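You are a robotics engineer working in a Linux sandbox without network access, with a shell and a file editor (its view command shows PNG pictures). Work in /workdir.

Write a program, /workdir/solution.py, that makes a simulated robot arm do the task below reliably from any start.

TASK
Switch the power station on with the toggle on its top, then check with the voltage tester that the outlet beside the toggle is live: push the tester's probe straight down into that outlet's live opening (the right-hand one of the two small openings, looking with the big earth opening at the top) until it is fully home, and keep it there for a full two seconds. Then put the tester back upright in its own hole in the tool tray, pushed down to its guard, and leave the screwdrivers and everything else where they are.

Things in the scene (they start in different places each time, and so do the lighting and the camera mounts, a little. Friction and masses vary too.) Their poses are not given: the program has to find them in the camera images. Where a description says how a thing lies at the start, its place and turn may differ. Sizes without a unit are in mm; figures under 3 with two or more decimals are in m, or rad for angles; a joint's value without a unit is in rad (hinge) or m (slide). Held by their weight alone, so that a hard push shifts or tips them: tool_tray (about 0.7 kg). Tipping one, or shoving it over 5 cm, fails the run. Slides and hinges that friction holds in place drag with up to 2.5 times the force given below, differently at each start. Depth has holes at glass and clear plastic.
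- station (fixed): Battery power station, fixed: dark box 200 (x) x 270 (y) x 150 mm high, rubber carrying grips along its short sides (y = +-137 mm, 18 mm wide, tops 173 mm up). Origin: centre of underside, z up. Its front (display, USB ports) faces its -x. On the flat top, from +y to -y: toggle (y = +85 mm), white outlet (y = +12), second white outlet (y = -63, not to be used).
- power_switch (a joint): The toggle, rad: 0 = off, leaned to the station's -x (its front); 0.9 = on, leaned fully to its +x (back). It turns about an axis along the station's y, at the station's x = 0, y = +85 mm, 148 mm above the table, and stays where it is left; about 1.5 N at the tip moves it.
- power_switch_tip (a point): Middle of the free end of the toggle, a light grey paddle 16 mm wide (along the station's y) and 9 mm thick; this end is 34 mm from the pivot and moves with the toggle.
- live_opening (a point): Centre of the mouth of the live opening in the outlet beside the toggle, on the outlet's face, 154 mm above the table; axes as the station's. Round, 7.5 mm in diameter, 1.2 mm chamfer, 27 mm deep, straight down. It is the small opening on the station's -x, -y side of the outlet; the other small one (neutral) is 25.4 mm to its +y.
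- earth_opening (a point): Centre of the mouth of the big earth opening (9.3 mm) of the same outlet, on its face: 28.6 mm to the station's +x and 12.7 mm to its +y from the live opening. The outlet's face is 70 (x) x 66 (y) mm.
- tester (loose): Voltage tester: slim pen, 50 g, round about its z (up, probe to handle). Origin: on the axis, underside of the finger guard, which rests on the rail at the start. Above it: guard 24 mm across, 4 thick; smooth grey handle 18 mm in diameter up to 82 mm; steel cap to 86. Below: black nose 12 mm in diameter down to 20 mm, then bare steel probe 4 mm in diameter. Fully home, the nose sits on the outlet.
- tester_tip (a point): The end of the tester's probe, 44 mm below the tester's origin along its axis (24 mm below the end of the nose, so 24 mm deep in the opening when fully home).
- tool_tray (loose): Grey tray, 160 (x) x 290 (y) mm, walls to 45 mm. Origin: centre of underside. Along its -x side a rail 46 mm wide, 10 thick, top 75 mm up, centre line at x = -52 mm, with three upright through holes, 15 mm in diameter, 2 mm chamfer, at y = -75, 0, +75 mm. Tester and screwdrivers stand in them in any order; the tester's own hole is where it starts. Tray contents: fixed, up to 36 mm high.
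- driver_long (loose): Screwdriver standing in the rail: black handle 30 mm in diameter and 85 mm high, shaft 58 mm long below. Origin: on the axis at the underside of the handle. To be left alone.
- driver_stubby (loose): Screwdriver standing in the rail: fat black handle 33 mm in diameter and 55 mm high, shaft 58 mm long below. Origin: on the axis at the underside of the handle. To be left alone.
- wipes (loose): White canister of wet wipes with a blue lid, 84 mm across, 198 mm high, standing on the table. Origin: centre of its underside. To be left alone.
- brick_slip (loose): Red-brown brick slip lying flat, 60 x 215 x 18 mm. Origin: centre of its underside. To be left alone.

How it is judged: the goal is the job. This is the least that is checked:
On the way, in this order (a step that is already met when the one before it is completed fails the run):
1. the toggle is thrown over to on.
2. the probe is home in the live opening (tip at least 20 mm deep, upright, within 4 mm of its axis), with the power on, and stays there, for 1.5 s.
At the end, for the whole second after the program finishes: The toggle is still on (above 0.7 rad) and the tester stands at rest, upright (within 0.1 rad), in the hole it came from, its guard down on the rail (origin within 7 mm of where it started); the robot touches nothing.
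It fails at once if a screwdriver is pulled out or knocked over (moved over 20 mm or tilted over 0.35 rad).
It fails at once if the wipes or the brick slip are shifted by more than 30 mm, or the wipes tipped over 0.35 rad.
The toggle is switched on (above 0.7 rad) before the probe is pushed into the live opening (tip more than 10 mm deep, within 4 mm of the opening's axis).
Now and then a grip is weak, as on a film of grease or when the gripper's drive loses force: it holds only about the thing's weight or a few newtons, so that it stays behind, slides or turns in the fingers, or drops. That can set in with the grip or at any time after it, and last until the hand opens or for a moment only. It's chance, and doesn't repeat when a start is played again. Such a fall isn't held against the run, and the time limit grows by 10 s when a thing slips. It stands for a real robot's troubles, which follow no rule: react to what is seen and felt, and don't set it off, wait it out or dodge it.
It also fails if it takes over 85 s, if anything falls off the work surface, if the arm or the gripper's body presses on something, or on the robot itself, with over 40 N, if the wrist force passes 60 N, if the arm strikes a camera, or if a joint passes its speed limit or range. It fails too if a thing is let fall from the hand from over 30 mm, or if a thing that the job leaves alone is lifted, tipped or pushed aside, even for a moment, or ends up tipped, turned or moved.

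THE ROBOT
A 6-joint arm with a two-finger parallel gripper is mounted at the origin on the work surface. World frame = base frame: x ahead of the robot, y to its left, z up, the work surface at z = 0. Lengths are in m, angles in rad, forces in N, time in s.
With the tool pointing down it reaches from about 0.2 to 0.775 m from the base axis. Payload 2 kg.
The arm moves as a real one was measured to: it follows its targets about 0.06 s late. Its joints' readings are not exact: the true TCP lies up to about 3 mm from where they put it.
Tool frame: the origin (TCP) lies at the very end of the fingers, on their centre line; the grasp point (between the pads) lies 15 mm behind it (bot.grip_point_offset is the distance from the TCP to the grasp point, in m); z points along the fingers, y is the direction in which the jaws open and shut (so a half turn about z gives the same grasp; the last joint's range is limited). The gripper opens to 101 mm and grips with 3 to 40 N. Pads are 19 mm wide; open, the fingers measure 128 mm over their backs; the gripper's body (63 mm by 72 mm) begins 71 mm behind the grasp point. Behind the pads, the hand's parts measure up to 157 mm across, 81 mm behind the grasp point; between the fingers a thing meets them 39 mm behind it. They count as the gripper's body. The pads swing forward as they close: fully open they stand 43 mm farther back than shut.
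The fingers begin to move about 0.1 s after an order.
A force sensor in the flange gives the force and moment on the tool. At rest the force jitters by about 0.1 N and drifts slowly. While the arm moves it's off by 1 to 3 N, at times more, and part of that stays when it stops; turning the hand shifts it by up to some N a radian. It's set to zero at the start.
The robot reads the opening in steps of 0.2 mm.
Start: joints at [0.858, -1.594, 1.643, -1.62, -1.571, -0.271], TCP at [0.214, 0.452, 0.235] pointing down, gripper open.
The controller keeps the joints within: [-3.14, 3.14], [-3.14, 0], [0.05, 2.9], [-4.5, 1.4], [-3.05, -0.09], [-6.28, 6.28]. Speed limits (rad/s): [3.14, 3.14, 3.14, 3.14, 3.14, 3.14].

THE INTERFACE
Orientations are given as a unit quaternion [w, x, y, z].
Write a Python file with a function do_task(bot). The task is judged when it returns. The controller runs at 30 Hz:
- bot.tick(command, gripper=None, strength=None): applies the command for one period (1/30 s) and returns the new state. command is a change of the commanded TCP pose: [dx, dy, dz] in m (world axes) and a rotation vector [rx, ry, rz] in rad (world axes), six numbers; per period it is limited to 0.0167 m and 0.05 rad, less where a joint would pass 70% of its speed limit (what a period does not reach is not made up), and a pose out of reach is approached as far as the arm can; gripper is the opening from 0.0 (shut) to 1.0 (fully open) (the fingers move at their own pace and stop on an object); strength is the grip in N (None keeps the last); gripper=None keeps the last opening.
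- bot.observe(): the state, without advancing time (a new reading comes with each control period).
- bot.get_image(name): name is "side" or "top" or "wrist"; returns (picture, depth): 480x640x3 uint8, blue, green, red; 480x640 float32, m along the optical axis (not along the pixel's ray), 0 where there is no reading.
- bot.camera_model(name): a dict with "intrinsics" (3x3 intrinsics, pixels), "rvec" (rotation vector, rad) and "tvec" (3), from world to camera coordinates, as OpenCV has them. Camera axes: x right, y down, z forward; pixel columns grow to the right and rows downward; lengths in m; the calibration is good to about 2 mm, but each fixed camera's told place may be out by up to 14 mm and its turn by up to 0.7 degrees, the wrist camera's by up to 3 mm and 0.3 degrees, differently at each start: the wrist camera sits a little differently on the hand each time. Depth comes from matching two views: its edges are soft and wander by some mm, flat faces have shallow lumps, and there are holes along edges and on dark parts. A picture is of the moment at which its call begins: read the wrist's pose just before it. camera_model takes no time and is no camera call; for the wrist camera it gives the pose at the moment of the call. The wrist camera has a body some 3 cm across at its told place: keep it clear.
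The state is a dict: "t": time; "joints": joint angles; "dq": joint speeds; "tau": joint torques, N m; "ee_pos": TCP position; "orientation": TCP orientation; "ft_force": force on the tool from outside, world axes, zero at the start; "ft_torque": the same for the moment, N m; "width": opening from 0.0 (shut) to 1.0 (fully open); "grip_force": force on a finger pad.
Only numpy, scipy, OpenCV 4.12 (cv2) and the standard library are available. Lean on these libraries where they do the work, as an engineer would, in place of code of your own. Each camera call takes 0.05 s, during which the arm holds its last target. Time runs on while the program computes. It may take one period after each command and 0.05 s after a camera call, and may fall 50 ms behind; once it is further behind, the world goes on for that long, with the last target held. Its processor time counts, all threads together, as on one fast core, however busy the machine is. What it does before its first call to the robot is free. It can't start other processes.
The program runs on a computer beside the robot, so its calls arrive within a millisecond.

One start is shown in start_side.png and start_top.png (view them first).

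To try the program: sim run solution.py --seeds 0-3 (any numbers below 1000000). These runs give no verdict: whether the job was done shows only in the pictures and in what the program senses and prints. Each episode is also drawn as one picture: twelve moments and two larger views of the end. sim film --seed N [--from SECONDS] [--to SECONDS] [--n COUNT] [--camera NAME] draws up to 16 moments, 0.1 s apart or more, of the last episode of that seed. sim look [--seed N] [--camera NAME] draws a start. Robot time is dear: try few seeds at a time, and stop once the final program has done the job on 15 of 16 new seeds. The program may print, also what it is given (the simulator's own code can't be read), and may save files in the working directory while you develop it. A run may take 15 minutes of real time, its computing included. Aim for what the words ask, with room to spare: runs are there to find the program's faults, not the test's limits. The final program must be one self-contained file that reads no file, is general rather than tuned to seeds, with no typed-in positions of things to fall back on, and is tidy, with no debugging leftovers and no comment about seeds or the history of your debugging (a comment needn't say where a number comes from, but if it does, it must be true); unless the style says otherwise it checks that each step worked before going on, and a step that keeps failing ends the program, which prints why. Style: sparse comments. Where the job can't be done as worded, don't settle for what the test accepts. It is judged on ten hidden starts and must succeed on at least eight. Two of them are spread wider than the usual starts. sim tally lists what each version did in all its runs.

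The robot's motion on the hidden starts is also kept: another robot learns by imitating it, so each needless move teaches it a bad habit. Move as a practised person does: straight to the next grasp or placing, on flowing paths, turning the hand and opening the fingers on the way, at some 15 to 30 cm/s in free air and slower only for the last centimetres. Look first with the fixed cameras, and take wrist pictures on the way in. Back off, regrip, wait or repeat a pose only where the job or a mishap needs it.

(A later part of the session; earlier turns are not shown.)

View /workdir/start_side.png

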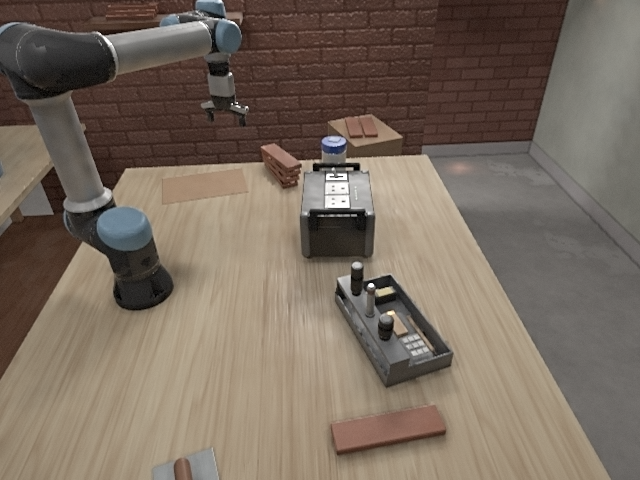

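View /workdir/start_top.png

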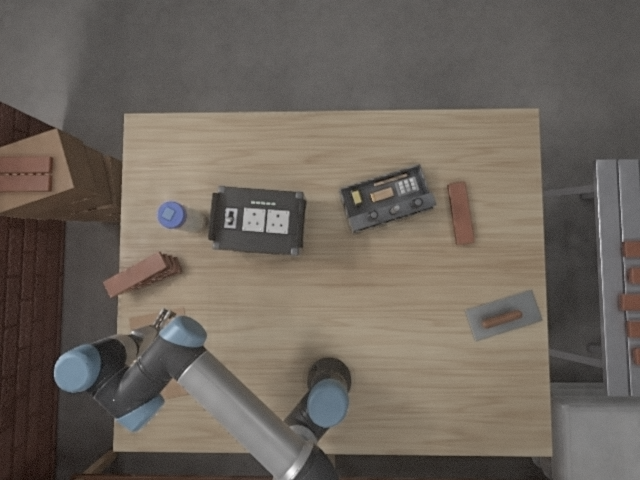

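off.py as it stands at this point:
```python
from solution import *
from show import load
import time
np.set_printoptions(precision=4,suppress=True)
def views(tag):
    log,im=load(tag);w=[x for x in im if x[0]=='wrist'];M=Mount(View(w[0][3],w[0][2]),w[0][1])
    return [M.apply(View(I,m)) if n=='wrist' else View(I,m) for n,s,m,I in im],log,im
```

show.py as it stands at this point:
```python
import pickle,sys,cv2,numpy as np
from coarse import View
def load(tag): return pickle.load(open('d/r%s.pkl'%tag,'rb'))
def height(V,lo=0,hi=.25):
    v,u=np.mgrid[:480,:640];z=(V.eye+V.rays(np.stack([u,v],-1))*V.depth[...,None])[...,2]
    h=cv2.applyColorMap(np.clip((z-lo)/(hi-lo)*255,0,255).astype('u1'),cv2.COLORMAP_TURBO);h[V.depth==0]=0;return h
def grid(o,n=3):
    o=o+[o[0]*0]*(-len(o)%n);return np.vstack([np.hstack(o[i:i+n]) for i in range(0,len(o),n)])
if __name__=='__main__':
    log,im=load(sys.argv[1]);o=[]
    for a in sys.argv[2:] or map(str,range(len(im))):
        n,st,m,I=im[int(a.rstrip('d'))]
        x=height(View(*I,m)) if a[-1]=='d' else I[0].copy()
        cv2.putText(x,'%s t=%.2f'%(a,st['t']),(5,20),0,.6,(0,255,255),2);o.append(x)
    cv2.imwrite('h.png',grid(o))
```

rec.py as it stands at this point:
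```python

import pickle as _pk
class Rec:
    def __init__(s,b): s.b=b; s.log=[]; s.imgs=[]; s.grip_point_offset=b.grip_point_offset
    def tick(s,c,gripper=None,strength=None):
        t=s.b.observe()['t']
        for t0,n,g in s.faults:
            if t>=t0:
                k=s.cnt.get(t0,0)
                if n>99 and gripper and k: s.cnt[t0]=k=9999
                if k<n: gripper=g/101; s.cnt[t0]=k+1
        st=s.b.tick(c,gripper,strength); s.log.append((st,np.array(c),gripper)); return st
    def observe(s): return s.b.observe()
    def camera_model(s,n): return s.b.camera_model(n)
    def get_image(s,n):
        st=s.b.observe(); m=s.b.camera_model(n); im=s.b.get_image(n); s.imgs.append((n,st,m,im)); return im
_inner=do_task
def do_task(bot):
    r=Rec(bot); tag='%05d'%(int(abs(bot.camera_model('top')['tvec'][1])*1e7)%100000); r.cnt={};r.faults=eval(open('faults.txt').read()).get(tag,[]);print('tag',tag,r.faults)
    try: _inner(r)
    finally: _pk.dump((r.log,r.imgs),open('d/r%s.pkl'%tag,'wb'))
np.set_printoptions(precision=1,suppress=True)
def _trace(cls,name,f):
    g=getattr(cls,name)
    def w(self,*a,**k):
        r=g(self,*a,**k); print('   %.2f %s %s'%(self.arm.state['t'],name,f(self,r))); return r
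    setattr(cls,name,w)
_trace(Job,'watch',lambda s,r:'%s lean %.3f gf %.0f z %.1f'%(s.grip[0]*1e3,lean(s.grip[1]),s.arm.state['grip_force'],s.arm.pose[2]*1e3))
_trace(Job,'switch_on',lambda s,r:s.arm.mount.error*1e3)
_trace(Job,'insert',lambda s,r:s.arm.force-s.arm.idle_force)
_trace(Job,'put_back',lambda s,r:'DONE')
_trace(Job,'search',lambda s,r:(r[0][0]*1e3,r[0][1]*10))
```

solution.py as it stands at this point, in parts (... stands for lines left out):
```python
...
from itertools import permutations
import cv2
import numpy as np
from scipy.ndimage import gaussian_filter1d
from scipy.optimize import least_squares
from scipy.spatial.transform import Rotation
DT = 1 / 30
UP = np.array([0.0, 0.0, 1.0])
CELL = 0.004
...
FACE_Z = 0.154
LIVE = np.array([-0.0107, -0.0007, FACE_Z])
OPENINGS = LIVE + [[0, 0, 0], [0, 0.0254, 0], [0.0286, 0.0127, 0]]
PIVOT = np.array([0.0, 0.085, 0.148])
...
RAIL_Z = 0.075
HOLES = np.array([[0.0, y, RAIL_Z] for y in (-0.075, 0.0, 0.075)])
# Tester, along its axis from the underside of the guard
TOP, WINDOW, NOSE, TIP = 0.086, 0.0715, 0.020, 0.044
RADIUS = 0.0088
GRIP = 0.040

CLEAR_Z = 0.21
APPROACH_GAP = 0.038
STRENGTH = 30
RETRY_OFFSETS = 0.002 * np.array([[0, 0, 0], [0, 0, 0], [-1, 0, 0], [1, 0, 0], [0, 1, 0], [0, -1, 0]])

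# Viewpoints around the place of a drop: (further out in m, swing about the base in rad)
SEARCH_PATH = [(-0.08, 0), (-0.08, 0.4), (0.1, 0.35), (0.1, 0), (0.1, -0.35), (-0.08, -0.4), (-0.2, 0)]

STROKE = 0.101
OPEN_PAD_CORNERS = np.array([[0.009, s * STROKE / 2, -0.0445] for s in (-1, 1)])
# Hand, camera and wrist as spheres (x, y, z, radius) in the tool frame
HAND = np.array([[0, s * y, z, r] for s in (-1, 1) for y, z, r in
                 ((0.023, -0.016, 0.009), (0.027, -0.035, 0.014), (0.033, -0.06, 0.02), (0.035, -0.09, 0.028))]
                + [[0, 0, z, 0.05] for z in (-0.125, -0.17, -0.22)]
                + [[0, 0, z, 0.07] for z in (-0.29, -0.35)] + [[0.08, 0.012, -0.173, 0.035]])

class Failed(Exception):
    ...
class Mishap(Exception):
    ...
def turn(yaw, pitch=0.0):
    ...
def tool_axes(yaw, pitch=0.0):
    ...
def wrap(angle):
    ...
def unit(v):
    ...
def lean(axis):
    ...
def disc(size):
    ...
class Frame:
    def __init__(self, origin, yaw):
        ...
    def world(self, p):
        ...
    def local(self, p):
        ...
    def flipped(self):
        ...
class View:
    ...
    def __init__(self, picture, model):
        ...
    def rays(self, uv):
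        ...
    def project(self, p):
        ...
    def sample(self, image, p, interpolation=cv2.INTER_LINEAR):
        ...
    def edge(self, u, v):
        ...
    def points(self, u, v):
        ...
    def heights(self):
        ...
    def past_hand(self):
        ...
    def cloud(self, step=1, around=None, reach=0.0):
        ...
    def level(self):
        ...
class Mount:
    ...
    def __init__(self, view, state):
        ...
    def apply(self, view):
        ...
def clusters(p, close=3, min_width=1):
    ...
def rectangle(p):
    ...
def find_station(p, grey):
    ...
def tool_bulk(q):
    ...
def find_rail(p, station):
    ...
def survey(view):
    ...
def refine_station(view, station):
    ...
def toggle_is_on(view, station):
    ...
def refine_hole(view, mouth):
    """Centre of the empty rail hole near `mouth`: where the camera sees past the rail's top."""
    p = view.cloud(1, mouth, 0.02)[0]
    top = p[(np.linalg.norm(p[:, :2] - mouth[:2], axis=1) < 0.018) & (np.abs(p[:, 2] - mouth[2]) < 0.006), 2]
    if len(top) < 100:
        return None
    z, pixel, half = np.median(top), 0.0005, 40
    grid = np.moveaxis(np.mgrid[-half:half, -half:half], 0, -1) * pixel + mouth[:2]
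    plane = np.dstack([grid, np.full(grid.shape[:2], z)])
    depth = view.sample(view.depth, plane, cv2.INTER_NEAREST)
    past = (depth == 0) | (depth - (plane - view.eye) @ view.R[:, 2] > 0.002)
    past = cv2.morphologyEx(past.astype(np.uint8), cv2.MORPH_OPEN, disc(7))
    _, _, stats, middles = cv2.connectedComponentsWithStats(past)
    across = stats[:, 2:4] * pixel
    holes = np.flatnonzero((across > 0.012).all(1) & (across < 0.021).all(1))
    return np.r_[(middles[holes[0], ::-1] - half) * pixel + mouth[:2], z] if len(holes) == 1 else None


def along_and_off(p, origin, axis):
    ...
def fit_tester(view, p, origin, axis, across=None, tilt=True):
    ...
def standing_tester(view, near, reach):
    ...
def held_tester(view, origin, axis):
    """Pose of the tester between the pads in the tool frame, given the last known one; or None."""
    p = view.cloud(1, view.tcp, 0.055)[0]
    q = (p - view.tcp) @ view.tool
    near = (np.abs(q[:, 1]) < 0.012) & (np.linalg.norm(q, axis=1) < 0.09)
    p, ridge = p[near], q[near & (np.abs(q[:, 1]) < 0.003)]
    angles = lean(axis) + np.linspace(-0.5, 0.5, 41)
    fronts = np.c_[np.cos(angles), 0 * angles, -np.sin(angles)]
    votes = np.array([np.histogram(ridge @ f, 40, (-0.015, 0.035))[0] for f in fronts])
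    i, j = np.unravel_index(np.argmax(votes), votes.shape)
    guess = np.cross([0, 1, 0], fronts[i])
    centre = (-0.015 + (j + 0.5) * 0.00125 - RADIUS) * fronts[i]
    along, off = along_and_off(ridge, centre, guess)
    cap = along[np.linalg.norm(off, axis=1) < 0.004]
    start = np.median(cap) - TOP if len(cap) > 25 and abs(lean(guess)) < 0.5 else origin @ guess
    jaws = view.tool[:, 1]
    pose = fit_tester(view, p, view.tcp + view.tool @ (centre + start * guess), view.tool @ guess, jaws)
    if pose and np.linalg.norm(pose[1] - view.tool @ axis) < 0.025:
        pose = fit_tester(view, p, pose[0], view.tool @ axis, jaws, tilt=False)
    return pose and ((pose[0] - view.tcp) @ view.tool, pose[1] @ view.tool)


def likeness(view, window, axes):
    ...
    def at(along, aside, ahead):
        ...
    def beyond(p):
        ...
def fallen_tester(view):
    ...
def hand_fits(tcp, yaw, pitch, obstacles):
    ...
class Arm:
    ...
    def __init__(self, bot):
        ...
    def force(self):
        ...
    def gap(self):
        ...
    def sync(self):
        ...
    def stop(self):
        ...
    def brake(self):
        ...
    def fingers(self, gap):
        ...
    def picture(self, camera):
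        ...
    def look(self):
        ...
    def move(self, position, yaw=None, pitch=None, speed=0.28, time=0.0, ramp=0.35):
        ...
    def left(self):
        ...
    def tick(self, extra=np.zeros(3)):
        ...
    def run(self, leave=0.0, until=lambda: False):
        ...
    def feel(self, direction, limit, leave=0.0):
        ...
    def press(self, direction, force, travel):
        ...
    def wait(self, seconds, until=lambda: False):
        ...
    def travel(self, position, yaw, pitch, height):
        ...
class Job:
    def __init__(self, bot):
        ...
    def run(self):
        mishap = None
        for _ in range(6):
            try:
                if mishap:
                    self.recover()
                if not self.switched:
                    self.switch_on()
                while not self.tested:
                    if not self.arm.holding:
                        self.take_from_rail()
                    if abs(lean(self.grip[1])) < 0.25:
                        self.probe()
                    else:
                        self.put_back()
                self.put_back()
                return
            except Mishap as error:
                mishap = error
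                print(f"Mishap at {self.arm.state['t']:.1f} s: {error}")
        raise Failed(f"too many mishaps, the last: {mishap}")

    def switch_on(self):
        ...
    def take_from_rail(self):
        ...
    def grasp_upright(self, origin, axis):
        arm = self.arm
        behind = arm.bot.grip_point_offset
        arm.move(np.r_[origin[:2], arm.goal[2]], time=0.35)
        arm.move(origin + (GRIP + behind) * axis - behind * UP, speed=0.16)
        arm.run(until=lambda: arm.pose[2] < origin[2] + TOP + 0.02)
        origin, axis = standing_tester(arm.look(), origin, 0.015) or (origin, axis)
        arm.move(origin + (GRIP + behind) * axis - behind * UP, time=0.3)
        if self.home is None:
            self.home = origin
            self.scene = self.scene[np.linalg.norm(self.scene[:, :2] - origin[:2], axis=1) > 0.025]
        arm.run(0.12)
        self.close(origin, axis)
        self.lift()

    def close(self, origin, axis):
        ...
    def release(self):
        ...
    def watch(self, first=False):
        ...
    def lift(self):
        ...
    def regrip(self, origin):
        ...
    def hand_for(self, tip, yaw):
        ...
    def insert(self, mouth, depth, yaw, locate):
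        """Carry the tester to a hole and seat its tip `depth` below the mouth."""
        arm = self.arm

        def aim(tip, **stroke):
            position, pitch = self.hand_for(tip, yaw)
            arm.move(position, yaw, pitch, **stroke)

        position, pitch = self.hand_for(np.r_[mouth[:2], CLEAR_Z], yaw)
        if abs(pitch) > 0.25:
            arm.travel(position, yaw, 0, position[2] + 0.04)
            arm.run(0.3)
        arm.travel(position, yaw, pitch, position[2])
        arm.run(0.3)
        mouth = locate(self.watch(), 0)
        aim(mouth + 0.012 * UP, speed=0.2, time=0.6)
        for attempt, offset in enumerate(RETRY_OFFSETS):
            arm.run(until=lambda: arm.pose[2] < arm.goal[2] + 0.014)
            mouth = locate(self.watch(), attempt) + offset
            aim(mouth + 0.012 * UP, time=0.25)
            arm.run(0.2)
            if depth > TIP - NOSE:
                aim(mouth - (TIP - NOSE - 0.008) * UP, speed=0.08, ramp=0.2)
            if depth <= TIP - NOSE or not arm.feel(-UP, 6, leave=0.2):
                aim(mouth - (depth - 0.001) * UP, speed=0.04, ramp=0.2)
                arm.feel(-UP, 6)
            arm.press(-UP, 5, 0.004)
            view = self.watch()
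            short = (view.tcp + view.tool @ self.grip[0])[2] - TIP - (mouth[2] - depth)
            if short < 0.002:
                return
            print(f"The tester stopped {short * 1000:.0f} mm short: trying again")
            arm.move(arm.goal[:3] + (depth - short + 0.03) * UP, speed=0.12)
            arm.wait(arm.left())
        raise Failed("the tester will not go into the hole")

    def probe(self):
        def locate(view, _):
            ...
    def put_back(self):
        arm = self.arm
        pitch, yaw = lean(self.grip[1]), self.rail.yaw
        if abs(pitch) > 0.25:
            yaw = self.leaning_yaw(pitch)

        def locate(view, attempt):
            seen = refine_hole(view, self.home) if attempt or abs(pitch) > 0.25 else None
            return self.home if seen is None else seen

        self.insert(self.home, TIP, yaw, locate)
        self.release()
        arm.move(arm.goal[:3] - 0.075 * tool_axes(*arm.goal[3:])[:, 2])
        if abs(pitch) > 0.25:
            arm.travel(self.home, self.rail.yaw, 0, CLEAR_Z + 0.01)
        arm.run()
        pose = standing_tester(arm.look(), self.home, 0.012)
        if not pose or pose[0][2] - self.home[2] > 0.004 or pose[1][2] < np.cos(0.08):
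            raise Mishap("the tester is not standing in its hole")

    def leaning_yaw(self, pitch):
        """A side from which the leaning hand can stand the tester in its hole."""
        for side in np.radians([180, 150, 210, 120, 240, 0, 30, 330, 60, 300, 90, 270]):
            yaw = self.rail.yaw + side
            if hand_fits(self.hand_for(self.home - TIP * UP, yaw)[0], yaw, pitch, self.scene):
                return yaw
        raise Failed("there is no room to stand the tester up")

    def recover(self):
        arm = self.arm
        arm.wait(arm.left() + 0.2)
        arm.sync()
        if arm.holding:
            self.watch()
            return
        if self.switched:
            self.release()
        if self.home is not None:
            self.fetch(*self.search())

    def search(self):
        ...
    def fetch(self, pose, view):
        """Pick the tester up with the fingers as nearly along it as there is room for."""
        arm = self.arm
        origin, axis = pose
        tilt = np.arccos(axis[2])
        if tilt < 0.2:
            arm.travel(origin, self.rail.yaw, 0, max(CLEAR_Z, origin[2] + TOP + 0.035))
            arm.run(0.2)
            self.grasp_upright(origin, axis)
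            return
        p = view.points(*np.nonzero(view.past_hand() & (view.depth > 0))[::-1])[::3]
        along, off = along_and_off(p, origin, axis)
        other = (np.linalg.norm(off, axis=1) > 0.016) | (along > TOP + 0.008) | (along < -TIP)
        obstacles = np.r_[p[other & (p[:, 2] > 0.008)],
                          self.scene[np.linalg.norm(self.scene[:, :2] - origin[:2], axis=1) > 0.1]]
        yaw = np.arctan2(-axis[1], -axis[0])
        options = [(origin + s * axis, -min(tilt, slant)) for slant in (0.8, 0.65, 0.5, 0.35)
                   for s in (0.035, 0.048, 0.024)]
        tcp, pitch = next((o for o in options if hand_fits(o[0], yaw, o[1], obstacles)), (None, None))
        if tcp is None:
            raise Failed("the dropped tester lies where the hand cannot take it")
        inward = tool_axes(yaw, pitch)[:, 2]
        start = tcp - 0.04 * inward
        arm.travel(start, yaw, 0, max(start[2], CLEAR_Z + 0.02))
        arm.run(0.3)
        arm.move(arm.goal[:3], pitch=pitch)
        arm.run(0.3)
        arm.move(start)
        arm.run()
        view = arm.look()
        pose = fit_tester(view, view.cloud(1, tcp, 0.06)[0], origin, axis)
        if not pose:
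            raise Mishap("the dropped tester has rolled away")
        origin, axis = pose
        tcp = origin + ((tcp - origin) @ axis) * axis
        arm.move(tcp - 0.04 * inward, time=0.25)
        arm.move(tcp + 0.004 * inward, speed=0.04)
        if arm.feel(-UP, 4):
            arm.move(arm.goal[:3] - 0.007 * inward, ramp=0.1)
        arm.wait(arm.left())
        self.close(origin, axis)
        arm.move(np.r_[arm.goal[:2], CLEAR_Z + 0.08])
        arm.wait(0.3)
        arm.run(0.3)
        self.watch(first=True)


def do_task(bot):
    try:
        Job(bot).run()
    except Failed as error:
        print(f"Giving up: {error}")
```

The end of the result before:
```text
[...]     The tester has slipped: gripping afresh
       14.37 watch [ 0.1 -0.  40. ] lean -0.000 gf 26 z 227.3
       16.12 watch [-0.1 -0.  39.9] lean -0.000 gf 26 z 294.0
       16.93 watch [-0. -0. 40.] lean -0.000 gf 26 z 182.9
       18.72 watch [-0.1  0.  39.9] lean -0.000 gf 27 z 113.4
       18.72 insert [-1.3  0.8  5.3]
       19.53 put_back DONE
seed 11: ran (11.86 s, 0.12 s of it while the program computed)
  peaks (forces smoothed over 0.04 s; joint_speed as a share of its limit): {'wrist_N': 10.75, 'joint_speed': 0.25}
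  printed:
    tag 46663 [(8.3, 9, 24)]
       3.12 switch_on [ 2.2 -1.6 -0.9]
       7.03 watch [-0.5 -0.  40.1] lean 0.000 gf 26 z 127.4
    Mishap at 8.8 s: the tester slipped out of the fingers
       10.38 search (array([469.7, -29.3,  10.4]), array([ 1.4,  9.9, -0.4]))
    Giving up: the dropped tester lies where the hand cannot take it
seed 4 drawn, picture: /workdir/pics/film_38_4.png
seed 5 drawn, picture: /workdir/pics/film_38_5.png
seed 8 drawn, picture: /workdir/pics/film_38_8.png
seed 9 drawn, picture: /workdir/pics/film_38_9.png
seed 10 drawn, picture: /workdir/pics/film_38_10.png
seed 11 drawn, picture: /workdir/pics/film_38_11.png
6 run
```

```bash
cd /workdir; python3 - <<'E'
from off import *
from show import grid,height
import solution
V,log,im=views('46737');p=log[0][0]['ee_pos'].copy();_,st,r,k=survey(V[1])
for i,(s,c,g) in enumerate(log):
    p+=c[:3]
    if abs(s['dq']).max()>1.9 or i==len(log)-1: print(round(s['t'],1),((p-s['ee_pos'])*1e3).round(1),s['joints'].round(2),s['dq'].round(1))
h=[standing_tester(v,r.world(HOLES[k]),.05) for v in V[4:7]];h=[x for x in h if x][-1][0];print(h)
o=[]
for v,x in zip(V,im):
    if x[1]['t']>26 and x[1]['t']<37:
        g=held_tester(v,np.array([.0214,0,.0069]),np.array([-np.sin(1.05),0,-np.cos(1.05)]))
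        H=refine_hole(v,h);tip=v.tcp+v.tool@(g[0]-TIP*g[1])
        print(x[1]['t'],g[0]*1e3,lean(g[1]),'hole',H is not None and (H-h)*1e3,'tip',(tip-h)*1e3)
        b=v.bgr.copy();cv2.circle(b,tuple(v.project(tip).astype(int)),2,(0,0,255));o.append(b)
o=o[1:4]
for t in ('53839','18699','46663'): o.append(views(t)[0][-1].bgr)
cv2.imwrite('h.png',grid(o))
E
```

View /workdir/h.png

```text
36.5 [-12.7   4.2  21.2] [ 0.77 -1.3   2.47 -3.5  -2.48 -2.44] [ 0.6 -1.4 -0.   1.9 -0.4  0.7]
36.5 [-12.9   4.2  22.6] [ 0.79 -1.35  2.47 -3.43 -2.49 -2.42] [ 0.6 -1.4 -0.1  2.1 -0.4  0.7]
36.6 [-12.6   3.9  23.3] [ 0.81 -1.39  2.46 -3.36 -2.51 -2.4 ] [ 0.6 -1.4 -0.2  2.2 -0.4  0.8]
36.6 [-11.8   3.5  23.5] [ 0.83 -1.44  2.46 -3.29 -2.52 -2.37] [ 0.5 -1.2 -0.3  2.2 -0.4  0.8]
36.6 [-10.7   3.   23.4] [ 0.84 -1.47  2.45 -3.21 -2.53 -2.34] [ 0.4 -1.1 -0.4  2.2 -0.3  0.9]
36.7 [-9.3  2.4 22.9] [ 0.85 -1.51  2.43 -3.14 -2.54 -2.31] [ 0.3 -0.9 -0.5  2.2 -0.3  1. ]
36.7 [-7.8  1.8 22. ] [ 0.86 -1.53  2.42 -3.07 -2.55 -2.27] [ 0.2 -0.7 -0.5  2.2 -0.3  1.1]
36.7 [-6.3  1.2 20.7] [ 0.87 -1.55  2.4  -2.99 -2.56 -2.23] [ 0.2 -0.5 -0.6  2.2 -0.2  1.2]
36.8 [-5.2  0.7 19.3] [ 0.87 -1.57  2.38 -2.92 -2.57 -2.19] [ 0.1 -0.3 -0.7  2.2 -0.2  1.4]
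36.8 [-4.5  0.4 18.1] [ 0.88 -1.57  2.35 -2.85 -2.57 -2.14] [ 0.  -0.2 -0.7  2.2 -0.1  1.5]
36.8 [-4.2  0.2 17.1] [ 0.88 -1.58  2.33 -2.77 -2.57 -2.09] [ 0.  -0.1 -0.7  2.2 -0.1  1.5]
36.9 [-4.1  0.1 16.4] [ 0.88 -1.58  2.31 -2.7  -2.58 -2.04] [-0.  -0.  -0.8  2.2 -0.   1.6]
36.9 [-3.9 -0.  16.3] [ 0.88 -1.58  2.28 -2.63 -2.58 -1.98] [-0.   0.  -0.8  2.2  0.   1.6]
36.9 [-3.8 -0.2 16.4] [ 0.87 -1.58  2.25 -2.55 -2.58 -1.93] [-0.1  0.1 -0.8  2.2  0.1  1.7]
37.0 [-3.7 -0.3 16.6] [ 0.87 -1.58  2.22 -2.48 -2.57 -1.87] [-0.1  0.1 -0.9  2.2  0.1  1.7]
37.0 [-3.6 -0.4 16.7] [ 0.87 -1.57  2.19 -2.41 -2.57 -1.81] [-0.1  0.2 -0.9  2.2  0.2  1.7]
37.0 [-3.6 -0.5 16.7] [ 0.87 -1.56  2.16 -2.33 -2.56 -1.76] [-0.1  0.2 -1.   2.2  0.2  1.7]
37.1 [-3.5 -0.6 16.8] [ 0.86 -1.56  2.13 -2.26 -2.55 -1.7 ] [-0.2  0.3 -1.   2.2  0.3  1.7]
37.1 [-3.5 -0.6 16.9] [ 0.85 -1.55  2.1  -2.19 -2.54 -1.64] [-0.2  0.3 -1.1  2.2  0.3  1.7]
37.1 [-3.5 -0.6 16.8] [ 0.85 -1.54  2.06 -2.12 -2.53 -1.58] [-0.2  0.3 -1.1  2.1  0.4  1.7]
37.2 [-3.6 -0.7 16.7] [ 0.84 -1.52  2.02 -2.05 -2.52 -1.53] [-0.2  0.4 -1.1  2.   0.4  1.6]
39.5 [-4.6  0.1 16.5] [ 0.25 -1.48  1.59 -1.6  -1.63  0.51] [ 0.  -0.   0.  -0.  -0.   0.1]
[0.4516 0.2349 0.073 ]
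26.575 [21.3715  0.      6.9557] 1.1075977386942897 hole False tip [ -6.1578   2.0135 141.3094]
27.3917 [21.4331 -0.      6.8344] 1.1098939972460287 hole [-0.5383  1.0766  1.2478] tip [-0.1963  0.0053 34.5339]
28.9083 [21.5308  0.      6.6411] 1.1172314820055624 hole False tip [ -0.8487   1.155  -22.4354]
29.7583 [21.4445  0.      6.8116] 1.111146127709346 hole [-0.2633  0.3152  1.4059] tip [-0.712   1.1495 30.4257]
31.175 [21.285   0.      7.1263] 1.0979376211448493 hole False tip [  0.4572  -0.1212 -28.5403]
32.0917 [21.4181  0.      6.8637] 1.1087365180826443 hole [-0.3725  0.2869  1.3863] tip [-0.3025  0.3407 30.8338]
33.5417 [21.5215 -0.      6.6598] 1.1171800722695093 hole False tip [ -2.6604   0.3715 -22.1823]
34.3917 [21.3817  0.      6.9361] 1.106818988793577 hole [0.2522 0.2901 1.5781] tip [-2.2294  0.2565 30.5573]
35.9417 [21.4826  0.      6.7361] 1.113766214747859 hole False tip [  1.975    0.3242 -41.855 ]
```

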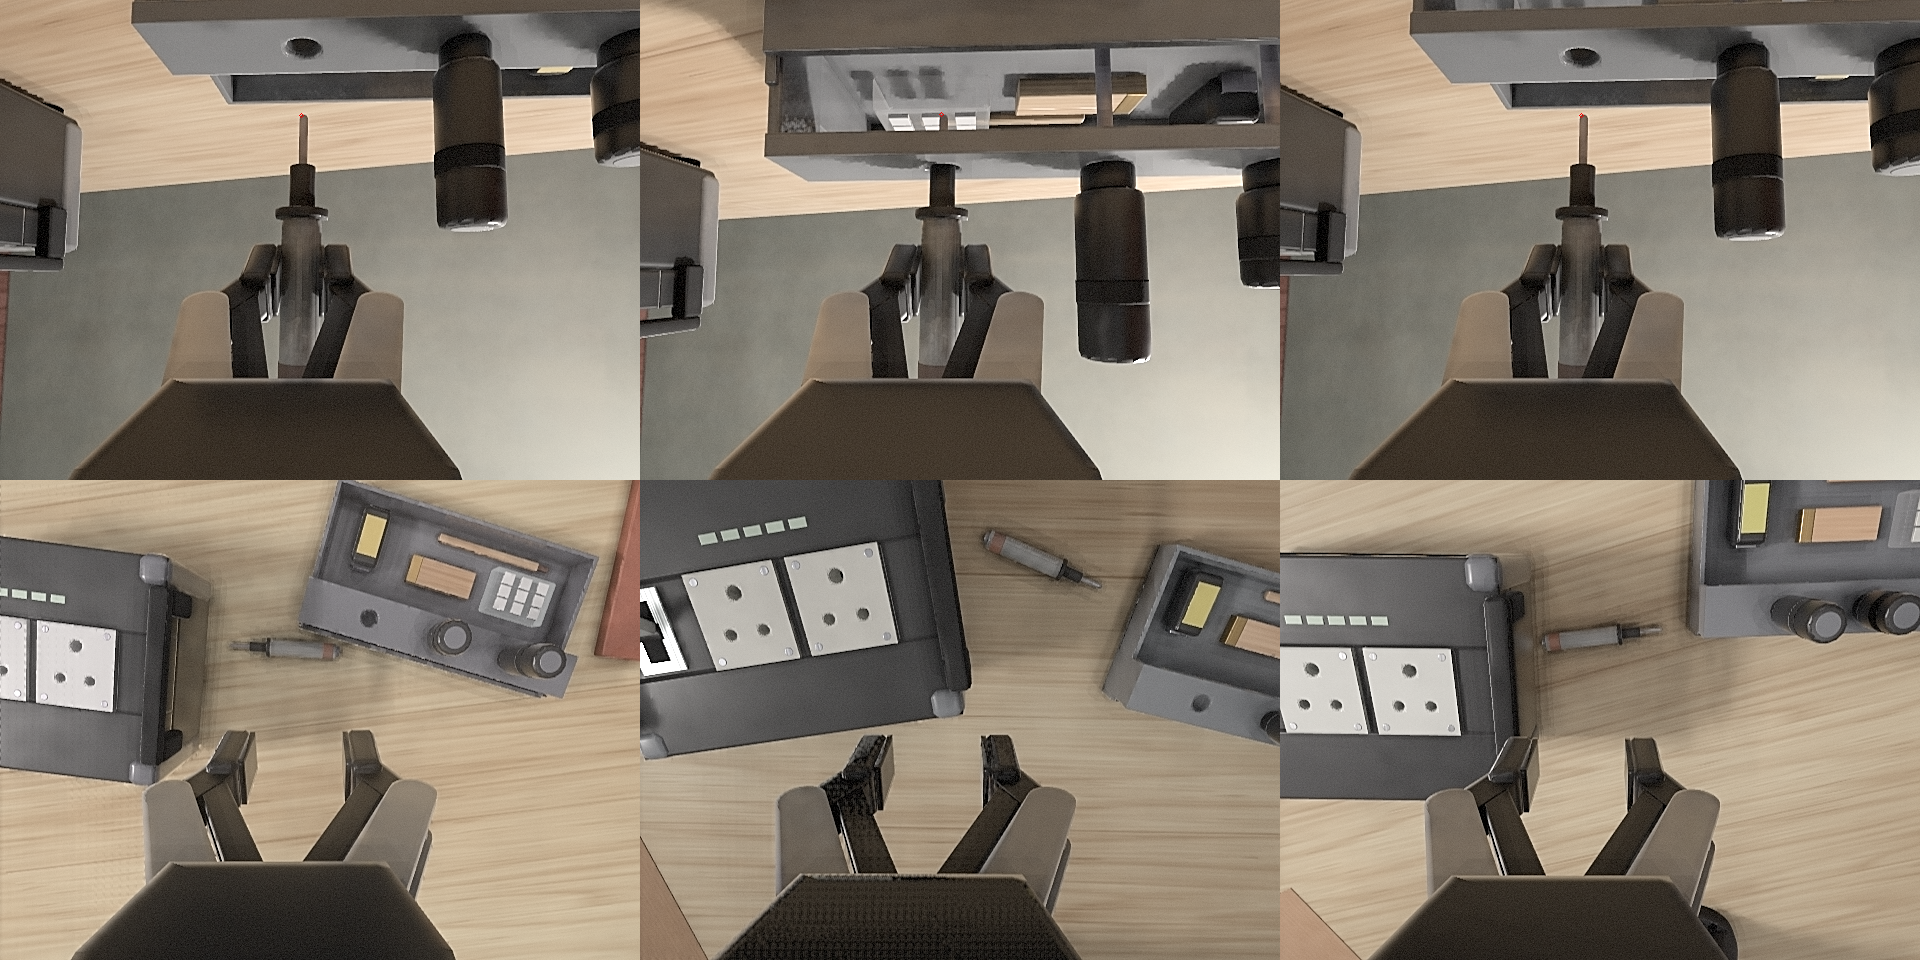

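```bash
cd /workdir; python3 - <<'E'
s=open('solution.py').read()
def rep(a,b):
    global s
    assert s.count(a)==1,(s.count(a),a); s=s.replace(a,b)
rep('''    return np.r_[(middles[holes[0], ::-1] - half) * pixel + mouth[:2], z] if len(holes) == 1 else None
''','''    if len(holes) != 1:
        return None
    # Seen at a slant, the hole's far wall hides part of the opening.
    far_wall = 0.0025 * unit(mouth - view.eye)[:2]
    return np.r_[(middles[holes[0], ::-1] - half) * pixel + mouth[:2] + far_wall, z]
''')
rep("if pose and np.linalg.norm(pose[1] - view.tool @ axis) < 0.025:","if pose and abs(lean(axis)) < 0.1 and np.linalg.norm(pose[1] - view.tool @ axis) < 0.025:")
rep('''        arm.move(arm.goal[:3] - 0.075 * tool_axes(*arm.goal[3:])[:, 2])
        if abs(pitch) > 0.25:
            arm.travel(self.home, self.rail.yaw, 0, CLEAR_Z + 0.01)
        arm.run()
''','''        arm.move(arm.goal[:3] + 0.075 * UP)
        if leaning:
            arm.run(0.15)
            arm.travel(self.home, self.rail.yaw, 0, CLEAR_Z + 0.01)
        arm.run()
''')
rep('''        pitch, yaw = lean(self.grip[1]), self.rail.yaw
        if abs(pitch) > 0.25:
            yaw = self.leaning_yaw(pitch)
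''','''        leaning = abs(lean(self.grip[1])) > MAX_LEAN
        yaw = self.leaning_yaw() if leaning else self.rail.yaw
''')
rep("if attempt or abs(pitch) > 0.25 else","if attempt or leaning else")
rep("if abs(pitch) > 0.25:","if abs(pitch) > MAX_LEAN:")
rep("abs(lean(self.grip[1])) < 0.25","abs(lean(self.grip[1])) <= MAX_LEAN")
rep("STRENGTH = 30\n","STRENGTH = 30\nMAX_LEAN = 0.25  # beyond this the tester is stood in its hole and gripped afresh\n")
rep("def leaning_yaw(self, pitch):","def leaning_yaw(self):")
rep('''            if hand_fits(self.hand_for(self.home - TIP * UP, yaw)[0], yaw, pitch, self.scene):''','''            position, pitch = self.hand_for(self.home - TIP * UP, yaw)
            if hand_fits(position, yaw, pitch, self.scene):''')
rep('''        if self.home is not None:
            self.fetch(*self.search())
''','''        if self.home is None:
            return
        for _ in range(3):
            self.fetch(*self.search())
            if arm.holding:
                return
        raise Failed("the dropped tester cannot be taken by its handle")
''')
a=s.index("        yaw = np.arctan2(-axis[1], -axis[0])");b=s.index("def do_task")
s=s[:a]+'''        heading = np.arctan2(-axis[1], -axis[0])
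        for facing, slant, along in FETCH_GRASPS:
            yaw, pitch = heading + facing, -min(tilt, slant)
            if hand_fits(origin + along * axis, yaw, pitch, obstacles):
                break
        else:
            raise Failed("the dropped tester lies where the hand cannot take it")

        above = origin + along * axis + 0.04 * UP
        arm.travel(above, yaw, 0, max(above[2], CLEAR_Z + 0.02))
        arm.run(0.3)
        arm.move(arm.goal[:3], pitch=pitch)
        arm.run(0.3)
        arm.move(above, speed=0.2)
        arm.run()
        view = arm.look()
        pose = fit_tester(view, view.cloud(1, origin + along * axis, 0.07)[0], origin, axis) or fallen_tester(view)
        if not pose or np.linalg.norm(pose[0] - origin) > 0.015 or pose[1] @ axis < 0.97:
            raise Mishap("the dropped tester has rolled on")
        origin, axis = pose
        sink = 0.007 - 0.0095 * abs(np.sin(pitch))
        heading = np.arctan2(-axis[1], -axis[0])
        arm.move(origin + along * axis + 0.04 * UP, heading + facing, time=0.25)
        arm.move(origin + along * axis - sink * UP, speed=0.04)
        if arm.feel(-UP, 5):
            arm.move(arm.goal[:3] + 0.004 * UP, ramp=0.1)
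        arm.wait(arm.left())
        self.close(origin, axis)
        arm.move(np.r_[arm.goal[:2], CLEAR_Z + 0.08], speed=0.2)
        arm.wait(0.3)
        arm.run(0.3)
        if facing == 0 and tilt + pitch < 1.05:
            self.watch(first=True)
        else:
            self.lay_in_the_open(facing, pitch + (tilt - np.pi / 2) * np.cos(facing), sink)

    def lay_in_the_open(self, facing, pitch, sink):
        """Lay the tester on bare table, where the hand has room to take it at a slant."""
        arm = self.arm
        places = [(radius * turn(bearing)[:, 0] + (RADIUS - sink) * UP, bearing + side * np.pi / 2)
                  for radius in (0.34, 0.3) for bearing in np.linspace(-0.8, 0.8, 9) for side in (-1, 1)]
        places.sort(key=lambda c: np.linalg.norm(c[0] - arm.goal[:3]) + 0.1 * abs(wrap(c[1] + facing - arm.goal[3])))
        for spot, heading in places:
            bare = np.sum(np.linalg.norm(self.scene[:, :2] - spot[:2], axis=1) < 0.1) < 40
            poses = ((heading + facing, pitch), (heading, FETCH_GRASPS[0][1] * -1))
            if bare and all(hand_fits(spot + 0.015 * UP, *pose, self.scene) for pose in poses):
                break
        else:
            raise Failed("there is no room to lay the tester down")
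        arm.travel(spot, heading + facing, 0, arm.goal[2])
        arm.run(0.3)
        arm.move(spot + 0.02 * UP, pitch=pitch)
        arm.run(0.1)
        arm.move(spot - 0.004 * UP, speed=0.025, ramp=0.15)
        arm.feel(-UP, 3)
        self.release()
        arm.move(arm.goal[:3] + 0.04 * UP, speed=0.1)
        arm.wait(0.3)


'''+s[b:]
s=s.replace("FETCH_GRASPS[0][1] * -1","-FETCH_SLANT")
rep("STROKE = 0.101\n",'''# Grasps of a lying tester, best first: (hand's turn from facing the probe, its slant, place on the handle)
FETCH_SLANT = 0.8
FETCH_GRASPS = [(facing, slant, along)
                for facing, slant in ((0, FETCH_SLANT), (0, 0.65), (0, 0), (np.pi, 0), (0, 0.3), (np.pi, 0.3),
                                      (0, -0.3), (np.pi, -0.3), (np.pi, 0.6))
                for along in (0.035, 0.048, 0.024, 0.06, 0.017)]

STROKE = 0.101
''')
open('solution.py','w').write(s)
r=open('rec.py').read()
r=r.replace("finally: _pk.dump((r.log,r.imgs),","finally: _pk.dump((r.log,[(n,a,b,(im[0],im[1].astype('f2') if 0 else im[1])) for n,a,b,im in r.imgs[:8]+r.imgs[8:][-17:]]),")
open('rec.py','w').write(r)
E
echo "{'53839':[(7.9,9,24)],'13434':[(15.1,9,24)],'18699':[(7.5,9,24)],'46663':[(8.3,9,24)]}" > faults.txt
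cat solution.py rec.py > dev.py; sim run dev.py --seeds 4,8,11
```

```text
seed 4: ran (60.03 s, 0.44 s of it while the program computed)
  peaks (forces smoothed over 0.04 s; joint_speed as a share of its limit): {'wrist_N': 14.78, 'joint_speed': 0.48}
  printed:
    tag 53839 [(7.9, 9, 24)]
       3.58 switch_on [-0.8 -0.7 -2.3]
       6.77 watch [-0.1 -0.  40.7] lean -0.000 gf 26 z 128.7
    Mishap at 8.4 s: the tester slipped out of the fingers
       16.63 search (array([557.5,  -8.4,  14.5]), array([-1.8, -9.8, -0.5]))
       27.48 search (array([335.8, -50.5,  15.2]), array([-1.6, -9.9, -0.4]))
       36.36 watch [24.9  0.  24.6] lean 0.804 gf 26 z 265.2
       39.48 watch [25.   0.  24.5] lean 0.809 gf 26 z 292.4
       40.26 watch [25.  -0.  24.6] lean 0.803 gf 26 z 179.7
       42.21 watch [25.  -0.  24.5] lean 0.807 gf 26 z 107.9
       42.21 insert [-0.1 -0.4  0.5]
       45.89 put_back DONE
       47.54 watch [ 0.3 -0.  40.9] lean 0.000 gf 26 z 128.9
       49.33 watch [ 0.1  0.  41. ] lean -0.000 gf 26 z 294.9
       49.74 watch [ 0.  -0.  40.9] lean -0.000 gf 26 z 264.1
       51.33 watch [-0.1 -0.  40.7] lean -0.000 gf 27 z 213.8
       51.33 insert [-0.5  0.1  5.2]
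       53.84 watch [-0. -0. 41.] lean -0.000 gf 26 z 228.8
       55.26 watch [ 0.   0.  40.9] lean -0.000 gf 26 z 295.0
       56.04 watch [ 0.2  0.  40.9] lean -0.000 gf 26 z 185.5
       57.79 watch [-0.   0.  40.8] lean 0.000 gf 27 z 115.0
       57.79 insert [-1.1  0.6  5.4]
       58.61 put_back DONE
seed 8: ran (51.61 s, 0.39 s of it while the program computed)
  peaks (forces smoothed over 0.04 s; joint_speed as a share of its limit): {'wrist_N': 29.43, 'joint_speed': 0.7}
  printed:
    tag 18699 [(7.5, 9, 24)]
       3.12 switch_on [0.2 0.2 0.6]
       6.50 watch [-0.6  0.  40.3] lean -0.000 gf 26 z 129.5
    Mishap at 8.1 s: the tester slipped out of the fingers
       9.58 search (array([559. , -21.8,  11.9]), array([ 3.2,  9.5, -0.3]))
       20.84 search (array([341.2, -37.5,  12.9]), array([-0.2, 10. , -0.5]))
       27.16 watch [25.1 -0.  24.4] lean 0.809 gf 27 z 265.1
       31.68 watch [25.1 -0.  24.4] lean 0.808 gf 26 z 292.4
       32.49 watch [25.1 -0.  24.4] lean 0.810 gf 26 z 178.4
       34.24 watch [25.1 -0.  24.4] lean 0.810 gf 27 z 109.0
       34.24 insert [-0.5  0.3  5. ]
       37.02 put_back DONE
       38.67 watch [ 0.   0.  40.1] lean -0.000 gf 26 z 129.4
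       40.69 watch [ 0.2 -0.  40.2] lean -0.000 gf 26 z 294.1
       41.11 watch [ 0.2 -0.  40.2] lean -0.000 gf 26 z 262.1
       42.59 watch [ 0.1  0.  40.1] lean -0.000 gf 27 z 212.6
       42.59 insert [-0.5 -0.9  5.4]
       45.11 watch [-0.   0.  40.1] lean -0.000 gf 26 z 227.6
       46.76 watch [ 0.1  0.  40.3] lean -0.000 gf 26 z 294.1
       47.58 watch [ 0.1  0.  40.1] lean -0.000 gf 26 z 183.7
       49.33 watch [ 0.1 -0.  40.2] lean -0.000 gf 27 z 114.2
       49.33 insert [-1.4  0.4  4.9]
       50.14 put_back DONE
seed 11: ran (51.6 s, 0.35 s of it while the program computed)
  peaks (forces smoothed over 0.04 s; joint_speed as a share of its limit): {'wrist_N': 10.75, 'joint_speed': 0.51}
  printed:
    tag 46663 [(8.3, 9, 24)]
       3.12 switch_on [ 2.2 -1.6 -0.9]
       7.03 watch [-0.5 -0.  40.1] lean 0.000 gf 26 z 127.4
    Mishap at 8.8 s: the tester slipped out of the fingers
       10.38 search (array([469.7, -29.3,  10.4]), array([ 1.4,  9.9, -0.4]))
       20.65 search (array([297.4, -31.1,  10.6]), array([ 0.3, 10. , -0.2]))
       26.98 watch [25.3  0.  24.2] lean 0.810 gf 27 z 265.1
       30.12 watch [25.3  0.  24.2] lean 0.810 gf 27 z 292.4
       30.94 watch [25.4 -0.  24.1] lean 0.813 gf 27 z 177.8
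       32.46 watch [25.5 -0.  24. ] lean 0.815 gf 27 z 111.0
       32.46 insert [-1.2  0.3  5.7]
       36.14 put_back DONE
       37.79 watch [-0.6 -0.  40.2] lean 0.000 gf 26 z 127.4
       40.31 watch [-0.6 -0.  40.2] lean 0.000 gf 26 z 294.2
       40.73 watch [-0.6  0.  40.1] lean 0.000 gf 26 z 261.5
       42.14 watch [-0.7 -0.  40.2] lean -0.000 gf 27 z 212.4
       42.14 insert [-1.3 -0.3  5.6]
       44.66 watch [-0.8  0.  40.2] lean -0.000 gf 26 z 227.4
       46.81 watch [-0.6  0.  40.3] lean 0.000 gf 26 z 294.2
       47.62 watch [-0.7  0.  40.2] lean 0.000 gf 26 z 183.1
       49.34 watch [-0.7 -0.  40.1] lean -0.000 gf 27 z 113.5
       49.34 insert [-0.3  1.   5. ]
       50.16 put_back DONE
seed 4 drawn, picture: /workdir/pics/film_41_4.png
seed 8 drawn, picture: /workdir/pics/film_41_8.png
seed 11 drawn, picture: /workdir/pics/film_41_11.png
3 run
```

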